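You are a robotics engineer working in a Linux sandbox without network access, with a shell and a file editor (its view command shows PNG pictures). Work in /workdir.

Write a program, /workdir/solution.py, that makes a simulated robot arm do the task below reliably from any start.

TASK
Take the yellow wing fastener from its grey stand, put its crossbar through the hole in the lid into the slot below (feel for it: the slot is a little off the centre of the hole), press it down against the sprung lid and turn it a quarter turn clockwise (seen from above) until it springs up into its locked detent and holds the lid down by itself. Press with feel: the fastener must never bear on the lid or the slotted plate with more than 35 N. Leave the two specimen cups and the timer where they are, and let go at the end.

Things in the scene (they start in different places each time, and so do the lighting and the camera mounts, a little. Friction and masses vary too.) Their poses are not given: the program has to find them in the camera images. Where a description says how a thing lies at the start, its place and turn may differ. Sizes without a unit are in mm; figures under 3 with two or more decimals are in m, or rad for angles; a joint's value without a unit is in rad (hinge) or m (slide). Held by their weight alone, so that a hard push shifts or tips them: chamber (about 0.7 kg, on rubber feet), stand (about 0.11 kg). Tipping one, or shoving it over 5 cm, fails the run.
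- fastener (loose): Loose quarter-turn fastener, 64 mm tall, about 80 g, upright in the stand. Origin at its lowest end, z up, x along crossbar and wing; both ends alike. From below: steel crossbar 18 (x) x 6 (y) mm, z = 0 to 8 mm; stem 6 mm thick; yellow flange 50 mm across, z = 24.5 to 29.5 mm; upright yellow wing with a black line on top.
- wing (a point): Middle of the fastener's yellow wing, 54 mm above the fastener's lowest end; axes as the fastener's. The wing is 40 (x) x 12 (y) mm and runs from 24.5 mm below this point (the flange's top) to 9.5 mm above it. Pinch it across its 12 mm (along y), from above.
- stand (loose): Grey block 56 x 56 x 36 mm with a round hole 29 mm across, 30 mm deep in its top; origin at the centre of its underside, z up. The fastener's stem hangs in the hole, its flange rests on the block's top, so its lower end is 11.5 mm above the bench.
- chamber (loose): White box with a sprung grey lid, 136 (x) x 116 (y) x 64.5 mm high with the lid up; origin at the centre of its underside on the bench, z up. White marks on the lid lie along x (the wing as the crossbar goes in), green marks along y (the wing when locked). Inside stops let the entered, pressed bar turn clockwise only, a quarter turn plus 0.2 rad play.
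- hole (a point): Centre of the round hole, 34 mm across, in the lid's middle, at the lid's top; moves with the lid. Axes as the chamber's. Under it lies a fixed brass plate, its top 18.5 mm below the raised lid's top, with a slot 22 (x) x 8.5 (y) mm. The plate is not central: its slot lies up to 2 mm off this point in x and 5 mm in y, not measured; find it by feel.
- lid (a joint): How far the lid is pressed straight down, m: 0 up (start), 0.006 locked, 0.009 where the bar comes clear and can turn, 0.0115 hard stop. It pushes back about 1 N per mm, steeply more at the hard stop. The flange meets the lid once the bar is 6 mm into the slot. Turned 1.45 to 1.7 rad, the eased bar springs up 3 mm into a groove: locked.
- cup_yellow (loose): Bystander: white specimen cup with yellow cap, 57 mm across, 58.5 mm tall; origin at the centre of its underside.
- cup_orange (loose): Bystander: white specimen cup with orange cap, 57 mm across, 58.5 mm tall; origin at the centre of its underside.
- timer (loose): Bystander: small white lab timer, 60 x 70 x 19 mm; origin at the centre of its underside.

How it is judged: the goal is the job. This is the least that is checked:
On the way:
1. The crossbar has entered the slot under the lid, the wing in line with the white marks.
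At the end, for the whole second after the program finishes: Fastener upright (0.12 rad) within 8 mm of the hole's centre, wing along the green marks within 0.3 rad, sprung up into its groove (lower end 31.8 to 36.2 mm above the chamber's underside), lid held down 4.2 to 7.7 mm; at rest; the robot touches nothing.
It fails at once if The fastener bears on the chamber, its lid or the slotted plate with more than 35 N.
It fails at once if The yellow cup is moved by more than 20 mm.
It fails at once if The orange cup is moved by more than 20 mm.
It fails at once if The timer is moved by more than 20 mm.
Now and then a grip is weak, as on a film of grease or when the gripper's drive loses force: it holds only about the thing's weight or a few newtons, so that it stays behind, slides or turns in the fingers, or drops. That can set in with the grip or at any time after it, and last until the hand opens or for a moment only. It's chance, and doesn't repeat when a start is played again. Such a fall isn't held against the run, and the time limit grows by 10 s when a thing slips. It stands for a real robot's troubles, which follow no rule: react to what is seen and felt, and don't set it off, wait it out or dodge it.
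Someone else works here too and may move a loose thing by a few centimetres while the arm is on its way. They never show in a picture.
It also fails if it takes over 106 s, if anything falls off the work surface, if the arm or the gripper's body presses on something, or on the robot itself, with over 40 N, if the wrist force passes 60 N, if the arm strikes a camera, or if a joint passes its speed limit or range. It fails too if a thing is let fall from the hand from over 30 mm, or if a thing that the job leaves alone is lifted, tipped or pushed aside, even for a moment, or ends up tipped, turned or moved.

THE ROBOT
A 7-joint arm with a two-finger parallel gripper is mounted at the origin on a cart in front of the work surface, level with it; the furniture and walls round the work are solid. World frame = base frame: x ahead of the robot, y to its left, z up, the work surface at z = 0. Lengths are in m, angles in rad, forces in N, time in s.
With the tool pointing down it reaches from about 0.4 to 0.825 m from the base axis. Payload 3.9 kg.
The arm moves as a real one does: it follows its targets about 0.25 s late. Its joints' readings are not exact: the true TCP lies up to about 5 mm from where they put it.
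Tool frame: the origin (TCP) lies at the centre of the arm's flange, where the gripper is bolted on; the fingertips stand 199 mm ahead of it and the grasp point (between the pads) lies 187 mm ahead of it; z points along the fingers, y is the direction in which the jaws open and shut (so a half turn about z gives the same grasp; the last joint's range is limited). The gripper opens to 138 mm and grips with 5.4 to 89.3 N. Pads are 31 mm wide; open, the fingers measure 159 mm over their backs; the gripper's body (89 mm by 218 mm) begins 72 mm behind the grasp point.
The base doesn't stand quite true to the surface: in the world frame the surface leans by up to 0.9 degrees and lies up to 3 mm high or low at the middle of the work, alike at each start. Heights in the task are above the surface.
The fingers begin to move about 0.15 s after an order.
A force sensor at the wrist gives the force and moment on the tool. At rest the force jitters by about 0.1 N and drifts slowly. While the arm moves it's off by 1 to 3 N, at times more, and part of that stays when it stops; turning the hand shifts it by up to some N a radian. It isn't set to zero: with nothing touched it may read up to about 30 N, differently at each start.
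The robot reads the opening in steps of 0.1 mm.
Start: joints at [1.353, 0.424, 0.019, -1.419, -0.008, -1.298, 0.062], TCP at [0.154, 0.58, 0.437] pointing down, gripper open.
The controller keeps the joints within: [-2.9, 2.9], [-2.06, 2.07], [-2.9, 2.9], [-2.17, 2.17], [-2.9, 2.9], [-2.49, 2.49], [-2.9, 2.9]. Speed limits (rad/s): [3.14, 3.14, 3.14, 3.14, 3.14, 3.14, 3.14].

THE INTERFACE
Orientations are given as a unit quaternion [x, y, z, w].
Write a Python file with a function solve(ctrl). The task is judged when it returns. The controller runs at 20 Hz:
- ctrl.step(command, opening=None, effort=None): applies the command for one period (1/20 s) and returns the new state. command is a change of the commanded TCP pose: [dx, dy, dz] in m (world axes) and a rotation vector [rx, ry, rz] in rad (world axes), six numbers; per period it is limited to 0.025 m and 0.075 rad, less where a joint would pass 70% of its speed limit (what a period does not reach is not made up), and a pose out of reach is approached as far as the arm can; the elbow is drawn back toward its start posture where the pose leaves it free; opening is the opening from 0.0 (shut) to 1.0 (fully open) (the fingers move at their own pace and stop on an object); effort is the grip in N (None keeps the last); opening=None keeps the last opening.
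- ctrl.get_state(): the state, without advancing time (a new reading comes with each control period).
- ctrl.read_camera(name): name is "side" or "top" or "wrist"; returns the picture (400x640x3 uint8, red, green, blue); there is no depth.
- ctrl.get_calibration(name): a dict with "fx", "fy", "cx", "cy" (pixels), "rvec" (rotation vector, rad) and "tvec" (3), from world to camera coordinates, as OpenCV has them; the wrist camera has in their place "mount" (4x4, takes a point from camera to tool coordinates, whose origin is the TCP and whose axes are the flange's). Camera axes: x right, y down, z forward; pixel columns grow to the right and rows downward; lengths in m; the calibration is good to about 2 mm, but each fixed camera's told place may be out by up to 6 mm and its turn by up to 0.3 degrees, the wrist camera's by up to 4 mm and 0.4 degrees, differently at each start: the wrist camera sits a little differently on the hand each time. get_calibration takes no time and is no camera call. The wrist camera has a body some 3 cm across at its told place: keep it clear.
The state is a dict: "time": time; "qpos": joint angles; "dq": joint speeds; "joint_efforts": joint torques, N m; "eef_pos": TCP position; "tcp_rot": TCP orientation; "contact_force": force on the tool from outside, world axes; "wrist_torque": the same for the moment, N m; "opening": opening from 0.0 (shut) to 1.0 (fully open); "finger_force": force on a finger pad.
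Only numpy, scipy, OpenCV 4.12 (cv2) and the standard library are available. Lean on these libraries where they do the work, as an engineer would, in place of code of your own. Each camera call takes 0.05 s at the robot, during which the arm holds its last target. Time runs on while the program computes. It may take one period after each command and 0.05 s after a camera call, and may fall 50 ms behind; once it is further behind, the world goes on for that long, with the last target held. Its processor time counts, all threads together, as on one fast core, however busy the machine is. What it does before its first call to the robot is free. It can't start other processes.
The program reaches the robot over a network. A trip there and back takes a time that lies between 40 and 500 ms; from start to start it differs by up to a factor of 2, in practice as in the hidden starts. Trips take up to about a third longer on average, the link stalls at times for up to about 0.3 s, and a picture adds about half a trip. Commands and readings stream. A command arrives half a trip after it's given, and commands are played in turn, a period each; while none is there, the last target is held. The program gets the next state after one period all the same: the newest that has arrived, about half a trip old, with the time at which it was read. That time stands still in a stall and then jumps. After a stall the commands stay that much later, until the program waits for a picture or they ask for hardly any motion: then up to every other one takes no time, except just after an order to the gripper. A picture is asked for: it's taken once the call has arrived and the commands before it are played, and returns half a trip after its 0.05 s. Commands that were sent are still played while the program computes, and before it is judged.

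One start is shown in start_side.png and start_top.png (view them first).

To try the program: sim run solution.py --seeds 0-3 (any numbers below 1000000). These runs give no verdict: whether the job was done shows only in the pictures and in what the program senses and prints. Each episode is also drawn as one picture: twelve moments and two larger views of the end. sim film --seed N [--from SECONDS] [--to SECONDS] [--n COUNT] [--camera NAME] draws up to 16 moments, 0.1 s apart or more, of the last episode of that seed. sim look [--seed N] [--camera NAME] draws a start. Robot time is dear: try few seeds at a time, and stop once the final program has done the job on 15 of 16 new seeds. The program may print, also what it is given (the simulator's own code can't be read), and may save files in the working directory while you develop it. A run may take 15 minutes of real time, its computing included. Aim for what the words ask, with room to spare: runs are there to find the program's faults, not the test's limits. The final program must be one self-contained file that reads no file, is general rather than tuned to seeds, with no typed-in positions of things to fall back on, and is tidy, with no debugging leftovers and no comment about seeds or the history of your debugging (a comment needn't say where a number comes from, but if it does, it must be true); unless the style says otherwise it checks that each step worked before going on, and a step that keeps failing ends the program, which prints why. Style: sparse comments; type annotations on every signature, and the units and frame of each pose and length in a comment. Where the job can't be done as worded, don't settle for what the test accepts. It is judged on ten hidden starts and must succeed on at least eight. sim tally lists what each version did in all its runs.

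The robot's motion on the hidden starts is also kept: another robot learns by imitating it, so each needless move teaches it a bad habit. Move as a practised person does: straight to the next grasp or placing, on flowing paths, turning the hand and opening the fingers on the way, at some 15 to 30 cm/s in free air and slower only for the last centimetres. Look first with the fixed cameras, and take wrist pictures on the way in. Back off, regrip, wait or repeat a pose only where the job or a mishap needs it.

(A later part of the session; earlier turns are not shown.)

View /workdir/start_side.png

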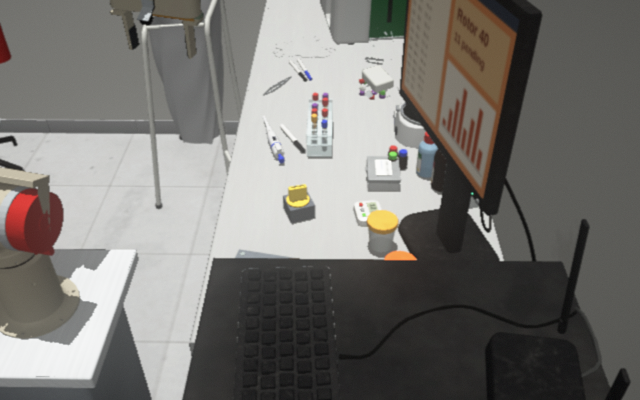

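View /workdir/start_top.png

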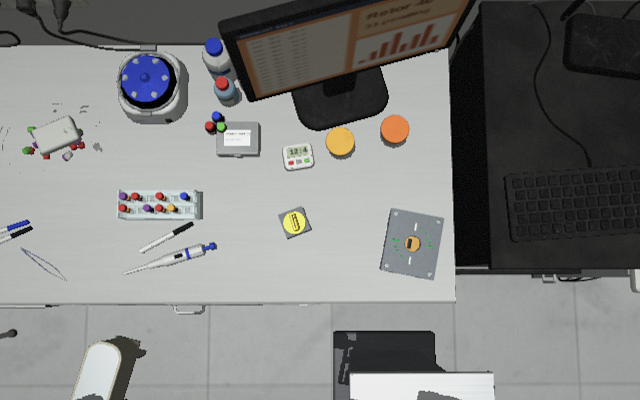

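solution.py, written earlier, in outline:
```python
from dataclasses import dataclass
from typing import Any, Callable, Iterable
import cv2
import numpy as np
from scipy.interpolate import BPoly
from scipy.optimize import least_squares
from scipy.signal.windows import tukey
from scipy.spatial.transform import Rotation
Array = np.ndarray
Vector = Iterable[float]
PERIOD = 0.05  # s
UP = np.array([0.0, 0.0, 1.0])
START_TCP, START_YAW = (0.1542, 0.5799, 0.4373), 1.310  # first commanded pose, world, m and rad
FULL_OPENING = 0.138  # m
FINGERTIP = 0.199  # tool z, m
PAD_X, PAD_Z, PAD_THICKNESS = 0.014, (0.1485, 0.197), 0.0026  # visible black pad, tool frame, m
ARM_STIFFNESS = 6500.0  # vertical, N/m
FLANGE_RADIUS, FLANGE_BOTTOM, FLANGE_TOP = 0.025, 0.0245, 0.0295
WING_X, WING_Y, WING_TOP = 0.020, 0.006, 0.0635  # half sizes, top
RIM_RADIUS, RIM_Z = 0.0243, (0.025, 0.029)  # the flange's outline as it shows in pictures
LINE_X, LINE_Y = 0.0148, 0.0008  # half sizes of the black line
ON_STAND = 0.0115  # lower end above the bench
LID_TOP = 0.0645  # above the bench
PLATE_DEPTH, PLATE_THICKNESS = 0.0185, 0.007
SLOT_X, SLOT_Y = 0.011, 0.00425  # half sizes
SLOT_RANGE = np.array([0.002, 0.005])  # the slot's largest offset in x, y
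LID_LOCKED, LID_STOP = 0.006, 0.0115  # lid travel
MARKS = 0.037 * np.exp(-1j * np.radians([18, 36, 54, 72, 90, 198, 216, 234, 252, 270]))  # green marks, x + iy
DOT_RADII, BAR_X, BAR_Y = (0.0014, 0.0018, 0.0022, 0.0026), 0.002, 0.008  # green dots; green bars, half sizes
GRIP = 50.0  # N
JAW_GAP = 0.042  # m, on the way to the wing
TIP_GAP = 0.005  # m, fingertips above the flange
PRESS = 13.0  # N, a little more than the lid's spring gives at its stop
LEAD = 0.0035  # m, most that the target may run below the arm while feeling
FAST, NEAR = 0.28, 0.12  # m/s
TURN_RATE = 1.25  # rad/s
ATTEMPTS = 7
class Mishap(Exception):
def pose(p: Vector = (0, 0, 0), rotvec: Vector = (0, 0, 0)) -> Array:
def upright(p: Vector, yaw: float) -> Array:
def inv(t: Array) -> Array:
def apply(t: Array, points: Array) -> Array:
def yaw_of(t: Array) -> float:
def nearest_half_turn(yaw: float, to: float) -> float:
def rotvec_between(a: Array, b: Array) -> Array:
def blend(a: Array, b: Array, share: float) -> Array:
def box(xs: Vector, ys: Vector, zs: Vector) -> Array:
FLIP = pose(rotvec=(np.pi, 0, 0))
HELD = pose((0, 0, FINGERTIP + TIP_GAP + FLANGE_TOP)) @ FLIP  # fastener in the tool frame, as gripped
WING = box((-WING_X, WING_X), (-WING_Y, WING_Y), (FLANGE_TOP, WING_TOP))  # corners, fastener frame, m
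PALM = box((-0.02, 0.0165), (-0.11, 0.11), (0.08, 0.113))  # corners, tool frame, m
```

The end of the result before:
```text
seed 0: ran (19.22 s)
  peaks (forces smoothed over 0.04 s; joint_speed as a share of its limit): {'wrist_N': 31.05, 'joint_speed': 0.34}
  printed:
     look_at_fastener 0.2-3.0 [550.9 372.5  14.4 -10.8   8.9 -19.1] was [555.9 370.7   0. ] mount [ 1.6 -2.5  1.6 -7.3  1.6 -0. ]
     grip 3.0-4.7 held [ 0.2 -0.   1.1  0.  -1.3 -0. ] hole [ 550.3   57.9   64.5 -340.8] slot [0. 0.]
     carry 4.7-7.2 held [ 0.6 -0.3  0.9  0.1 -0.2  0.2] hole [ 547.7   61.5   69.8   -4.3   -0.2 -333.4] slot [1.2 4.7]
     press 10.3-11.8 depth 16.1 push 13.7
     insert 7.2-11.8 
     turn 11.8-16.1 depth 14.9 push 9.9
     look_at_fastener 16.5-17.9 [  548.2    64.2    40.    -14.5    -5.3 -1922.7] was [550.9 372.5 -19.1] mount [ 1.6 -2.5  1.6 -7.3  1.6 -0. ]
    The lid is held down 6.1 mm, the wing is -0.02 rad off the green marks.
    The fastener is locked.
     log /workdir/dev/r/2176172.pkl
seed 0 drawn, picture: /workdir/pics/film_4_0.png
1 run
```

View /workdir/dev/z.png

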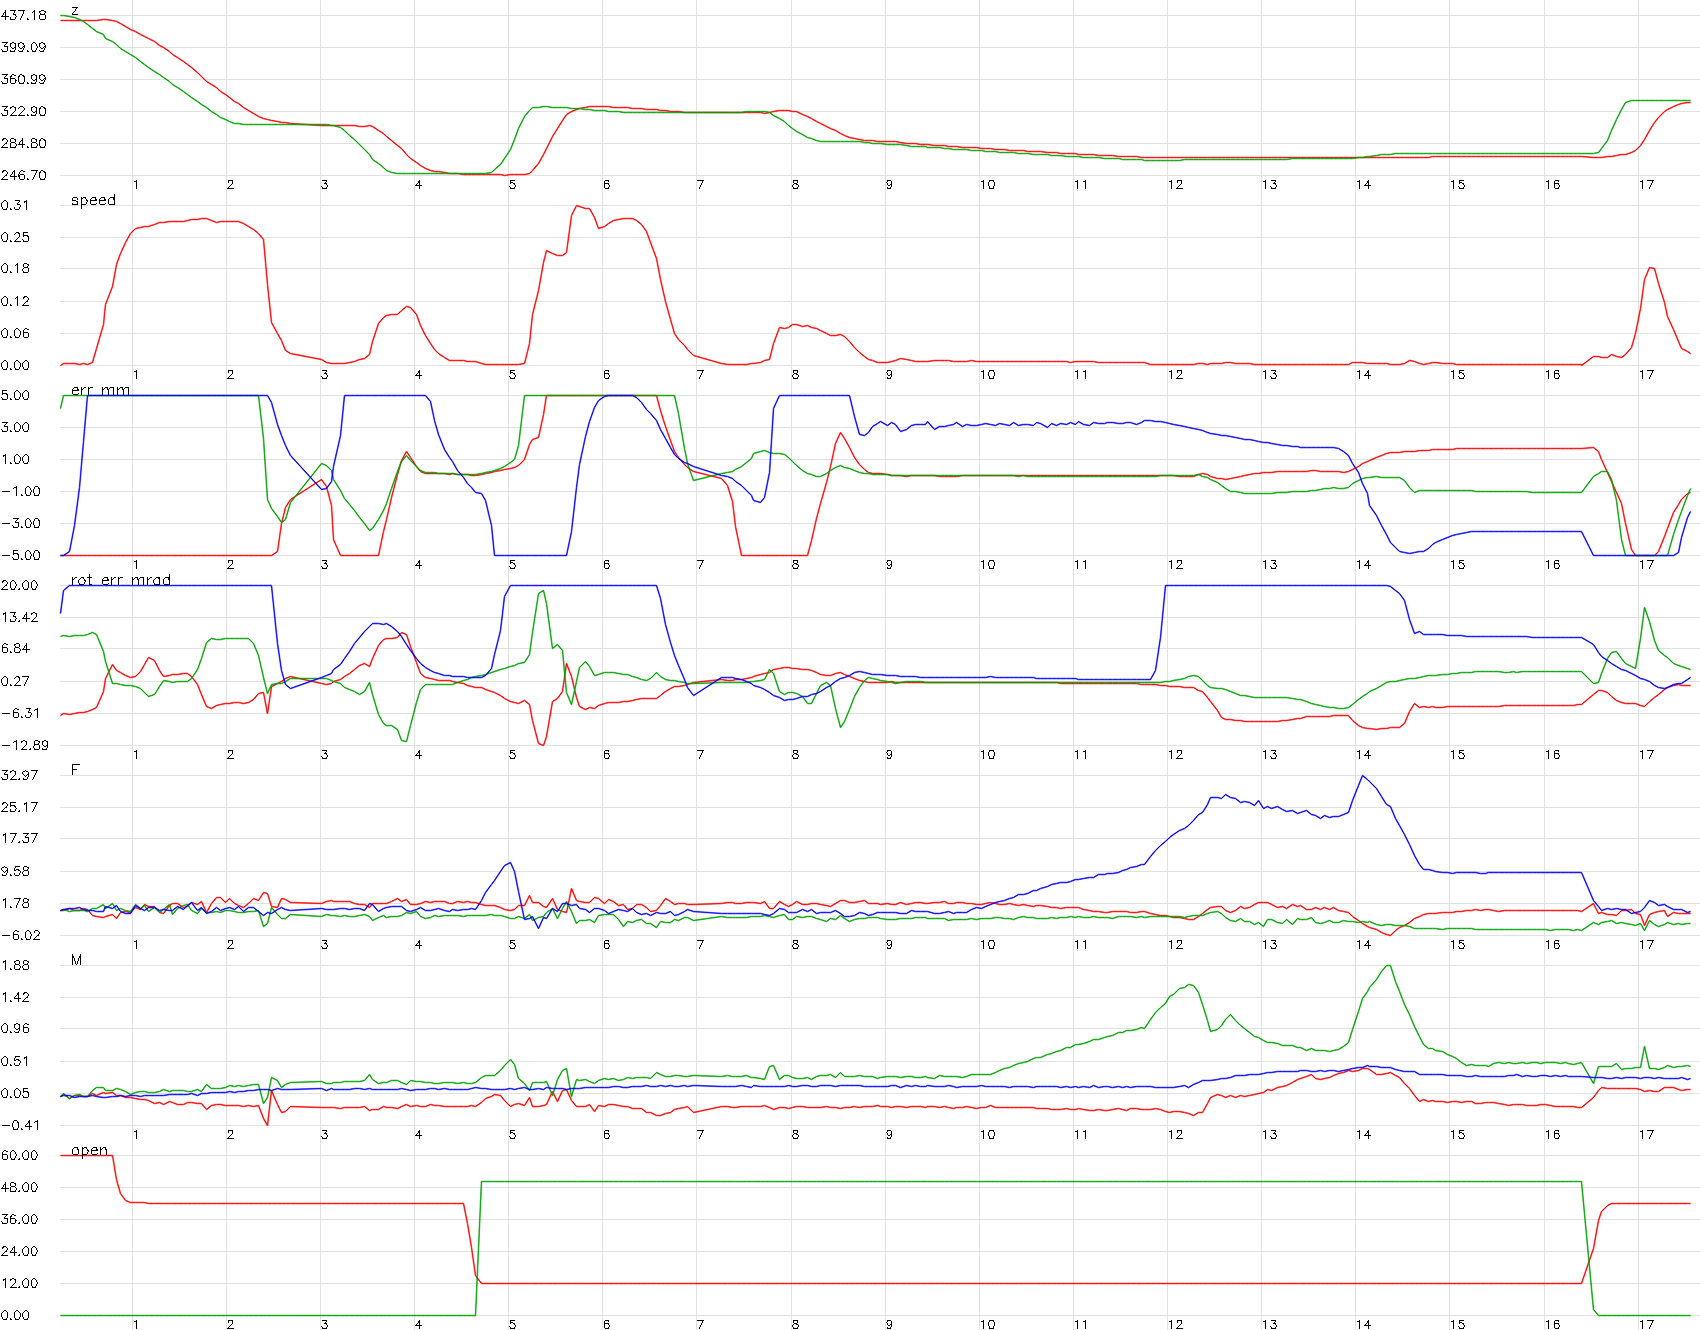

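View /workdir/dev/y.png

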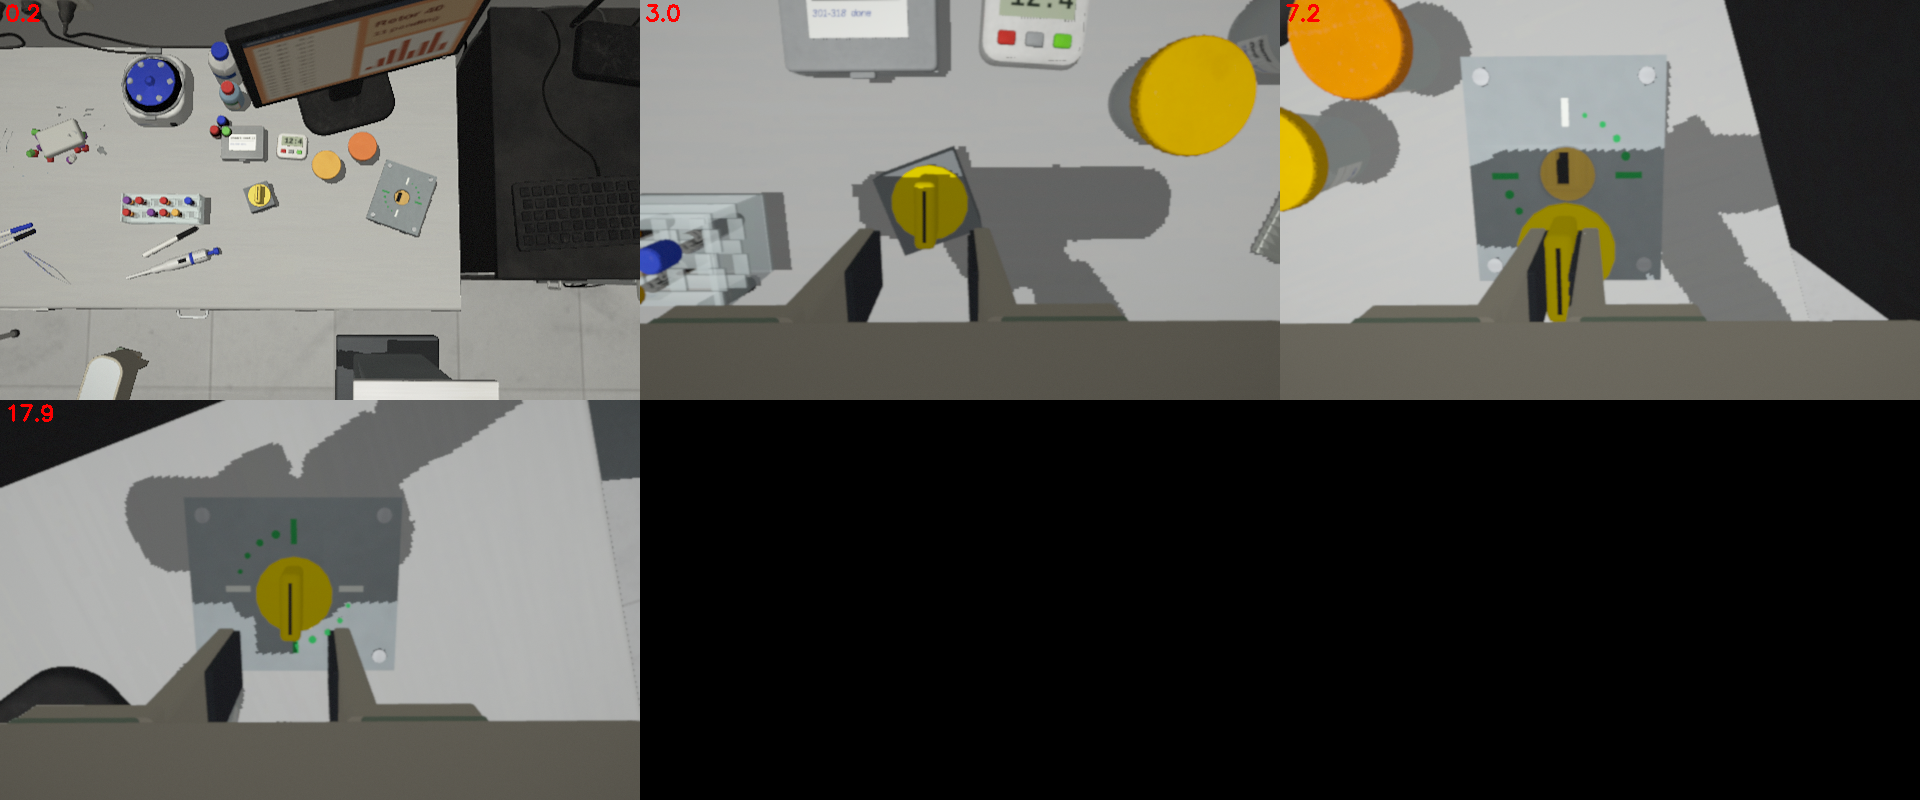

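```bash
cd /workdir; cat > dev/d.py <<'E'
import sys,pickle;sys.path.insert(0,'.')
from solution import *
np.set_printoptions(precision=1,suppress=True,linewidth=220,formatter={'float':lambda x:'%6.1f'%x})
cal,log,pics,ev=pickle.load(open('dev/r/%s.pkl'%sys.argv[1],'rb'))
c=np.cumsum([l[1][:3] for l in log],0)+START_TCP
for a,b,n in eval(sys.argv[2]):
  q0=None
  for i,l in enumerate(log):
    s=l[0]
    if a<s['time']<b and i%n==0:
        tip=s['eef_pos']+Rotation.from_quat(s['tcp_rot']).apply([0,0,.2335])
        if q0 is None:q0=s;t0=tip
        print('%5.2f cz %.1f z %.2f'%(s['time'],c[i,2]*1e3,s['eef_pos'][2]*1e3),'tip',(tip-t0)*1e3,'F',s['contact_force']-q0['contact_force'],'q',(s['qpos']-q0['qpos'])*1e3,'tau',(s['joint_efforts']-q0['joint_efforts'])[[0,1,2,3,5]])
  print()
E
python3 dev/d.py 2176172 "[(4.1,5.4,2),(9.3,15.5,2)]"
```

```text
 4.12 cz 247.9 z 254.59 tip [   0.0    0.0    0.0] F [   0.0    0.0    0.0] q [   0.0    0.0    0.0    0.0    0.0    0.0    0.0] tau [   0.0    0.0    0.0    0.0    0.0]
 4.21 cz 247.9 z 251.33 tip [  -0.0   -0.1   -3.3] F [   0.1    0.8    0.2] q [  -2.9    2.6    5.0   -3.5   -3.6    6.2    3.5] tau [  -0.1    0.4   -0.0   -0.2   -0.1]
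 4.32 cz 247.9 z 249.51 tip [  -0.0   -0.2   -5.1] F [  -0.1    0.8   -0.0] q [  -6.2    3.3   10.7   -6.3   -8.0   10.0    7.2] tau [  -0.0    0.7    0.1   -0.3   -0.1]
 4.40 cz 247.9 z 248.75 tip [  -0.1   -0.3   -5.8] F [  -0.6    0.7    0.1] q [  -8.6    3.3   15.0   -7.8  -11.3   11.7    9.8] tau [  -0.0   -0.5    0.0   -0.5   -0.1]
 4.52 cz 247.9 z 247.77 tip [  -0.3   -0.5   -6.8] F [  -0.2    0.6    0.2] q [ -12.0    3.3   20.7   -9.5  -15.8   13.0   13.2] tau [  -0.0   -3.2    0.2   -0.4   -0.1]
 4.61 cz 247.9 z 247.12 tip [  -0.4   -0.6   -7.5] F [  -0.3    0.7    0.4] q [ -14.5    3.3   25.1  -10.6  -19.2   13.7   15.8] tau [  -0.1   -6.0    0.2   -0.4   -0.1]
 4.71 cz 247.9 z 246.78 tip [  -0.5   -0.6   -7.8] F [  -0.8    0.6    2.4] q [ -17.1    3.0   29.6  -11.3  -22.8   13.9   18.6] tau [  -0.2   -9.7    0.3   -1.0    0.1]
 4.82 cz 249.9 z 246.73 tip [  -0.5   -0.6   -7.8] F [  -1.0    0.8    6.2] q [ -19.8    2.7   34.3  -11.4  -26.7   13.0   21.3] tau [  -0.3  -14.2    0.4   -2.0   -0.2]
 4.92 cz 258.9 z 246.71 tip [  -0.5   -0.7   -7.9] F [  -1.3    0.7    9.5] q [ -22.0    2.3   38.3  -11.5  -30.3   12.3   24.0] tau [  -0.3  -16.5    0.7   -2.7    0.0]
 5.02 cz 277.1 z 246.71 tip [  -0.5   -0.7   -7.9] F [  -2.1   -0.1   11.6] q [ -23.9    1.9   42.1  -11.7  -33.9   11.8   26.5] tau [  -0.4  -17.7    0.8   -3.0   -0.2]
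 5.11 cz 302.5 z 246.77 tip [  -0.5   -0.6   -7.8] F [  -1.0    0.4    4.5] q [ -26.0    1.1   45.5  -12.4  -36.4   12.1   28.7] tau [  -0.1  -22.7    0.6   -0.9   -1.3]
 5.22 cz 324.0 z 248.93 tip [  -1.2   -1.0   -5.6] F [   1.5    0.9   -2.0] q [ -28.6   -2.8   49.1  -13.1  -38.2    8.3   36.8] tau [   0.4  -33.7   -0.2    8.6   -1.8]
 5.32 cz 327.6 z 260.78 tip [  -6.6   -5.2    6.3] F [  -0.3    0.2   -4.5] q [ -29.4  -18.3   49.9   -8.8  -40.2  -25.2   49.5] tau [   0.0  -31.8    0.1   14.8   -1.4]

 9.38 cz 280.4 z 283.55 tip [   0.0    0.0    0.0] F [   0.0    0.0    0.0] q [   0.0    0.0    0.0    0.0    0.0    0.0    0.0] tau [   0.0    0.0    0.0    0.0    0.0]
 9.45 cz 279.7 z 283.03 tip [   0.0    0.0   -0.5] F [  -0.2   -0.1    0.0] q [  -1.1    0.3    1.5   -0.8   -0.8    1.3    0.8] tau [   0.0    0.0    0.1   -0.1   -0.0]
 9.57 cz 278.9 z 281.87 tip [   0.0    0.0   -1.7] F [  -0.1   -0.2   -0.3] q [  -2.9    1.3    4.0   -2.4   -2.1    4.0    1.9] tau [   0.1   -0.1    0.0   -0.1    0.0]
 9.68 cz 277.9 z 281.01 tip [   0.0    0.0   -2.5] F [  -0.2   -0.7    0.1] q [  -4.2    2.1    5.9   -3.6   -3.2    6.0    2.9] tau [   0.1   -0.1   -0.0   -0.0   -0.0]
 9.76 cz 277.1 z 280.43 tip [   0.0    0.0   -3.1] F [  -0.1   -0.5   -0.2] q [  -5.2    2.5    7.3   -4.4   -3.9    7.3    3.5] tau [   0.0   -0.1    0.0   -0.1   -0.0]
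 9.87 cz 276.5 z 279.68 tip [   0.1    0.0   -3.9] F [  -0.2   -0.4   -0.1] q [  -6.5    3.1    9.1   -5.4   -4.9    9.2    4.4] tau [   0.0   -0.1   -0.0   -0.1   -0.1]
 9.97 cz 275.8 z 278.91 tip [   0.1    0.0   -4.6] F [  -0.6   -0.4    1.1] q [  -7.8    3.8   10.9   -6.4   -5.9   10.9    5.3] tau [  -0.0    0.4    0.0   -0.4   -0.1]
10.07 cz 275.0 z 278.26 tip [   0.1   -0.0   -5.3] F [  -0.3   -0.1    1.5] q [  -8.8    4.4   12.4   -7.3   -6.8   12.3    6.0] tau [  -0.0    0.6    0.0   -0.5   -0.0]
10.18 cz 274.4 z 277.52 tip [   0.1   -0.0   -6.0] F [  -0.2    0.1    2.3] q [ -10.1    5.0   14.1   -8.3   -7.8   14.1    6.9] tau [   0.0    0.8    0.1   -0.6    0.1]
10.27 cz 273.7 z 276.86 tip [   0.1   -0.0   -6.7] F [  -0.6   -0.2    2.7] q [ -11.1    5.6   15.5   -9.2   -8.5   15.6    7.6] tau [  -0.1    1.0    0.2   -0.7    0.2]
10.36 cz 272.9 z 276.19 tip [   0.1   -0.0   -7.4] F [  -0.5   -0.4    3.6] q [ -12.1    6.1   16.9  -10.1   -9.3   17.2    8.2] tau [   0.0    1.3    0.2   -0.8    0.2]
10.47 cz 272.3 z 275.45 tip [   0.1   -0.0   -8.1] F [  -0.4    0.3    4.2] q [ -13.2    6.8   18.4  -11.1  -10.2   18.9    9.0] tau [  -0.1    1.6    0.3   -0.9    0.3]
10.57 cz 271.6 z 274.69 tip [   0.1   -0.1   -8.9] F [  -0.9    0.1    5.1] q [ -14.3    7.5   19.9  -12.1  -11.0   20.7    9.8] tau [  -0.1    1.9    0.2   -1.0    0.4]
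10.65 cz 271.0 z 274.15 tip [   0.1   -0.1   -9.4] F [  -0.7   -0.1    5.7] q [ -15.0    8.0   20.9  -12.8  -11.5   21.9   10.4] tau [  -0.1    2.0    0.3   -1.1    0.5]
10.77 cz 270.1 z 273.34 tip [   0.1   -0.1  -10.2] F [  -1.4    0.0    6.6] q [ -16.1    8.8   22.4  -13.8  -12.4   23.8   11.2] tau [  -0.1    2.4    0.3   -1.3    0.5]
10.87 cz 269.4 z 272.66 tip [   0.1   -0.1  -10.9] F [  -1.5    0.1    7.2] q [ -16.9    9.4   23.7  -14.6  -13.1   25.3   11.8] tau [  -0.1    2.5    0.3   -1.3    0.6]
10.97 cz 268.8 z 272.08 tip [   0.1   -0.1  -11.5] F [  -1.3    0.4    7.5] q [ -17.8   10.0   24.8  -15.4  -13.8   26.6   12.5] tau [  -0.2    2.8    0.4   -1.6    0.6]
11.05 cz 268.2 z 271.58 tip [   0.1   -0.1  -12.0] F [  -1.1    0.3    7.9] q [ -18.5   10.5   25.8  -16.0  -14.3   27.7   13.0] tau [  -0.1    3.1    0.4   -1.6    0.7]
11.18 cz 267.7 z 270.83 tip [   0.1   -0.1  -12.7] F [  -2.1    0.2    8.4] q [ -19.4   11.2   27.2  -16.9  -15.1   29.4   13.7] tau [  -0.1    3.3    0.4   -1.6    0.8]
11.27 cz 267.1 z 270.30 tip [   0.1   -0.1  -13.2] F [  -2.1    0.1    9.1] q [ -20.1   11.7   28.1  -17.6  -15.7   30.6   14.2] tau [  -0.1    3.5    0.4   -1.7    0.9]
11.37 cz 266.5 z 269.78 tip [   0.1   -0.1  -13.8] F [  -2.3    0.1    9.4] q [ -20.8   12.2   29.1  -18.2  -16.3   31.8   14.8] tau [  -0.2    3.7    0.4   -1.8    0.9]
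11.47 cz 266.0 z 269.25 tip [   0.1   -0.1  -14.3] F [  -2.2    0.2    9.5] q [ -21.6   12.7   30.2  -18.9  -16.9   33.0   15.3] tau [  -0.2    3.9    0.5   -1.9    0.9]
11.57 cz 265.5 z 268.78 tip [   0.1   -0.1  -14.8] F [  -2.3    0.4   10.5] q [ -22.2   13.2   31.0  -19.5  -17.4   34.0   15.8] tau [  -0.2    4.0    0.5   -2.0    1.0]
11.68 cz 265.1 z 268.25 tip [   0.1   -0.1  -15.3] F [  -2.4    0.1   11.2] q [ -22.9   13.7   32.0  -20.1  -18.0   35.3   16.3] tau [  -0.2    4.2    0.6   -2.0    1.1]
11.75 cz 264.5 z 267.90 tip [   0.1   -0.2  -15.6] F [  -2.2    0.0   11.5] q [ -23.3   14.1   32.6  -20.6  -18.4   36.0   16.7] tau [  -0.2    4.4    0.6   -2.0    1.1]
11.87 cz 264.4 z 267.77 tip [   0.1   -0.1  -15.8] F [  -3.0    0.4   14.9] q [ -23.9   14.1   33.5  -20.7  -19.1   36.2   17.3] tau [  -0.4    5.7    0.6   -2.6    1.5]
11.97 cz 264.4 z 267.71 tip [   0.1   -0.2  -15.8] F [  -3.2    0.2   17.1] q [ -24.2   14.1   34.2  -21.0  -19.9   36.4   17.9] tau [  -0.4    6.6    0.8   -3.0    1.8]
12.06 cz 264.5 z 267.66 tip [   0.1   -0.2  -15.9] F [  -3.6    0.4   18.9] q [ -24.5   14.1   34.7  -21.1  -20.4   36.6   18.5] tau [  -0.3    7.3    0.8   -3.1    2.0]
12.18 cz 264.6 z 267.62 tip [   0.1   -0.2  -15.9] F [  -4.0    0.2   20.4] q [ -24.6   14.1   35.1  -21.2  -20.9   36.7   19.2] tau [   0.2    7.9    0.5   -3.3    2.1]
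12.28 cz 264.7 z 267.57 tip [   0.2   -0.2  -16.0] F [  -4.3    0.5   22.2] q [ -24.5   14.3   35.0  -21.1  -21.1   36.7   21.7] tau [   4.2    8.7   -4.1   -2.4    2.2]
12.37 cz 264.8 z 267.54 tip [   0.8   -0.3  -16.0] F [  -2.7    0.5   24.2] q [ -21.6   15.0   31.1  -20.4  -19.5   38.2   47.6] tau [   4.3    9.9   -5.2   -0.1    1.6]
12.46 cz 264.9 z 267.48 tip [   1.2   -0.8  -16.1] F [  -1.2    1.2   27.9] q [ -13.1   16.6   19.5  -19.6  -14.2   40.5   94.9] tau [   3.9   11.4   -5.6    3.7    0.7]
12.57 cz 265.0 z 267.49 tip [   1.4   -1.9  -16.0] F [  -0.9    1.1   27.7] q [   3.5   20.6   -3.7  -16.1   -3.0   40.6  183.3] tau [   3.9   11.6   -5.5    3.2    0.1]
12.67 cz 265.1 z 267.49 tip [   1.7   -2.3  -16.0] F [  -2.3   -0.6   27.9] q [  18.4   24.9  -25.7  -12.0   11.4   40.2  266.8] tau [   4.2   11.5   -5.2    3.6   -0.6]
12.78 cz 265.2 z 267.51 tip [   2.1   -2.4  -16.0] F [  -1.0   -0.1   26.7] q [  37.2   30.7  -52.9   -6.5   29.8   39.0  374.5] tau [   4.0   11.0   -5.2    3.4   -0.7]
12.87 cz 265.3 z 267.53 tip [   2.3   -2.5  -16.0] F [  -1.3   -0.9   26.7] q [  53.1   35.9  -76.1   -1.6   45.8   37.5  469.3] tau [   4.1   10.7   -5.4    3.3   -0.9]
12.97 cz 265.4 z 267.54 tip [   2.5   -2.5  -16.0] F [  -0.0   -1.2   27.1] q [  70.1   41.7 -101.0    3.6   63.3   35.5  574.8] tau [   4.1   10.4   -5.6    3.3   -1.0]
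13.07 cz 265.5 z 267.55 tip [   2.7   -2.5  -16.0] F [  -0.0   -0.3   25.8] q [  86.6   47.6 -125.3    8.6   80.7   33.2  681.3] tau [   4.2   10.1   -5.6    3.2   -1.1]
13.17 cz 265.7 z 267.56 tip [   2.7   -2.5  -16.0] F [  -1.2   -1.1   25.7] q [ 102.5   53.6 -148.9   13.4   97.8   30.6  788.5] tau [   4.0    9.9   -5.8    3.2   -1.2]
13.27 cz 265.7 z 267.56 tip [   2.7   -2.5  -16.0] F [  -1.6   -0.4   24.5] q [ 117.7   59.6 -171.7   18.1  114.6   27.9  896.1] tau [   4.0    9.7   -5.9    3.3   -1.1]
13.38 cz 265.8 z 267.55 tip [   2.7   -2.5  -16.0] F [  -1.0   -0.1   23.9] q [ 133.5   66.1 -195.6   22.9  132.5   24.8 1013.2] tau [   3.9    9.5   -6.2    3.3   -1.2]
13.47 cz 265.8 z 267.55 tip [   2.7   -2.4  -16.0] F [  -1.8   -0.4   24.7] q [ 147.1   71.9 -216.4   27.1  148.1   21.9 1119.6] tau [   3.9    9.1   -6.3    3.3   -1.2]
13.57 cz 265.8 z 267.56 tip [   2.7   -2.4  -16.0] F [  -1.2   -1.2   23.4] q [ 158.6   76.9 -233.8   30.5  161.1   19.3 1216.7] tau [   3.8    8.8   -6.4    3.4   -1.2]
13.67 cz 265.8 z 267.56 tip [   2.6   -2.4  -16.0] F [  -1.3   -1.0   23.5] q [ 165.6   80.0 -244.3   32.5  168.8   17.7 1288.9] tau [   3.9    8.6   -6.2    3.6   -1.2]
13.76 cz 265.8 z 267.55 tip [   2.5   -2.3  -16.0] F [  -1.2   -1.1   23.3] q [ 168.3   81.2 -248.2   33.3  171.8   17.0 1340.4] tau [   3.8    8.5   -6.3    3.6   -1.3]
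13.87 cz 266.1 z 267.55 tip [   2.5   -2.3  -16.0] F [  -2.2   -0.6   23.7] q [ 168.3   81.2 -248.3   33.2  171.9   16.9 1377.3] tau [  -0.4    3.7   -0.7    2.5   -1.0]
13.97 cz 266.7 z 267.47 tip [   2.4   -2.3  -16.1] F [  -3.5   -0.9   27.3] q [ 166.8   80.9 -245.2   33.4  168.3   16.3 1396.6] tau [  -0.4   -2.4    0.6    0.8   -0.6]
14.07 cz 267.8 z 267.30 tip [   2.4   -2.3  -16.2] F [  -5.1   -0.8   33.4] q [ 162.8   80.2 -238.1   33.7  161.4   15.2 1408.3] tau [  -0.4   -5.5    1.2   -1.2   -0.1]
14.15 cz 269.2 z 267.31 tip [   2.4   -2.3  -16.2] F [  -6.1   -1.0   31.7] q [ 158.1   78.7 -230.9   33.3  155.7   14.7 1415.8] tau [  -0.2   -6.0    1.3   -2.7    0.2]
14.28 cz 270.6 z 267.39 tip [   2.4   -2.3  -16.1] F [  -7.4   -1.8   28.2] q [ 150.4   76.1 -219.4   32.6  147.1   14.1 1425.1] tau [  -0.1   -8.4    1.1   -4.7    0.3]
14.37 cz 271.7 z 267.45 tip [   2.4   -2.3  -16.1] F [  -7.9   -1.5   25.8] q [ 144.5   74.1 -210.9   31.8  141.0   13.9 1431.2] tau [  -0.1  -10.6    0.8   -4.2    0.2]
14.47 cz 272.3 z 267.55 tip [   2.4   -2.3  -16.0] F [  -6.1   -1.9   21.0] q [ 138.6   71.5 -201.9   30.2  134.4   14.6 1438.1] tau [  -0.1  -12.6    0.5   -3.6   -0.1]
14.57 cz 272.6 z 267.65 tip [   2.3   -2.2  -15.9] F [  -4.9   -2.1   16.5] q [ 130.4   68.8 -192.5   29.0  131.4   14.6 1444.9] tau [  -0.1  -15.2    0.1   -3.2   -0.5]
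14.68 cz 272.6 z 267.76 tip [   2.3   -2.1  -15.8] F [  -3.3   -2.5   11.6] q [ 124.5   66.5 -184.4   27.7  126.3   14.9 1451.3] tau [   0.1  -18.2    0.1   -2.7   -0.9]
14.78 cz 272.6 z 268.00 tip [   2.2   -2.1  -15.5] F [  -2.7   -2.6   10.3] q [ 119.1   64.2 -176.4   26.7  120.5   14.9 1456.7] tau [   0.5  -19.0    0.2   -2.5   -1.1]
14.85 cz 272.6 z 268.35 tip [   2.2   -2.1  -15.2] F [  -2.7   -2.7    9.8] q [ 115.2   62.3 -170.5   25.9  116.1   14.7 1460.4] tau [   0.5  -18.9    0.1   -2.6   -1.2]
14.97 cz 272.6 z 268.68 tip [   2.2   -2.1  -14.9] F [  -2.5   -2.6    9.5] q [ 108.8   59.4 -161.0   24.5  109.0   14.8 1466.6] tau [   0.7  -19.1    0.3   -2.6   -1.0]
15.07 cz 272.6 z 268.84 tip [   2.2   -2.1  -14.7] F [  -2.2   -2.6    9.5] q [ 104.3   57.6 -154.3   23.5  104.1   14.9 1470.7] tau [   0.6  -18.9    0.3   -2.8   -0.9]
15.18 cz 272.6 z 268.98 tip [   2.2   -2.1  -14.6] F [  -2.0   -2.6    9.6] q [  99.0   55.5 -146.6   22.3   98.6   15.1 1475.6] tau [   0.7  -18.9    0.3   -2.9   -0.5]
15.28 cz 272.6 z 269.03 tip [   2.2   -2.1  -14.5] F [  -1.8   -2.8    9.5] q [  94.4   53.8 -139.7   21.1   93.6   15.6 1479.7] tau [   0.6  -18.9    0.4   -2.9   -0.3]
15.38 cz 272.6 z 269.04 tip [   2.2   -2.1  -14.5] F [  -1.8   -2.8    9.5] q [  89.8   52.1 -133.0   19.8   88.9   16.3 1483.7] tau [   0.7  -18.9    0.4   -3.0   -0.1]
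15.47 cz 272.6 z 269.04 tip [   2.2   -2.1  -14.5] F [  -2.0   -2.8    9.7] q [  85.8   50.6 -127.0   18.6   84.7   16.9 1487.2] tau [   0.6  -18.7    0.5   -2.8   -0.1]
```

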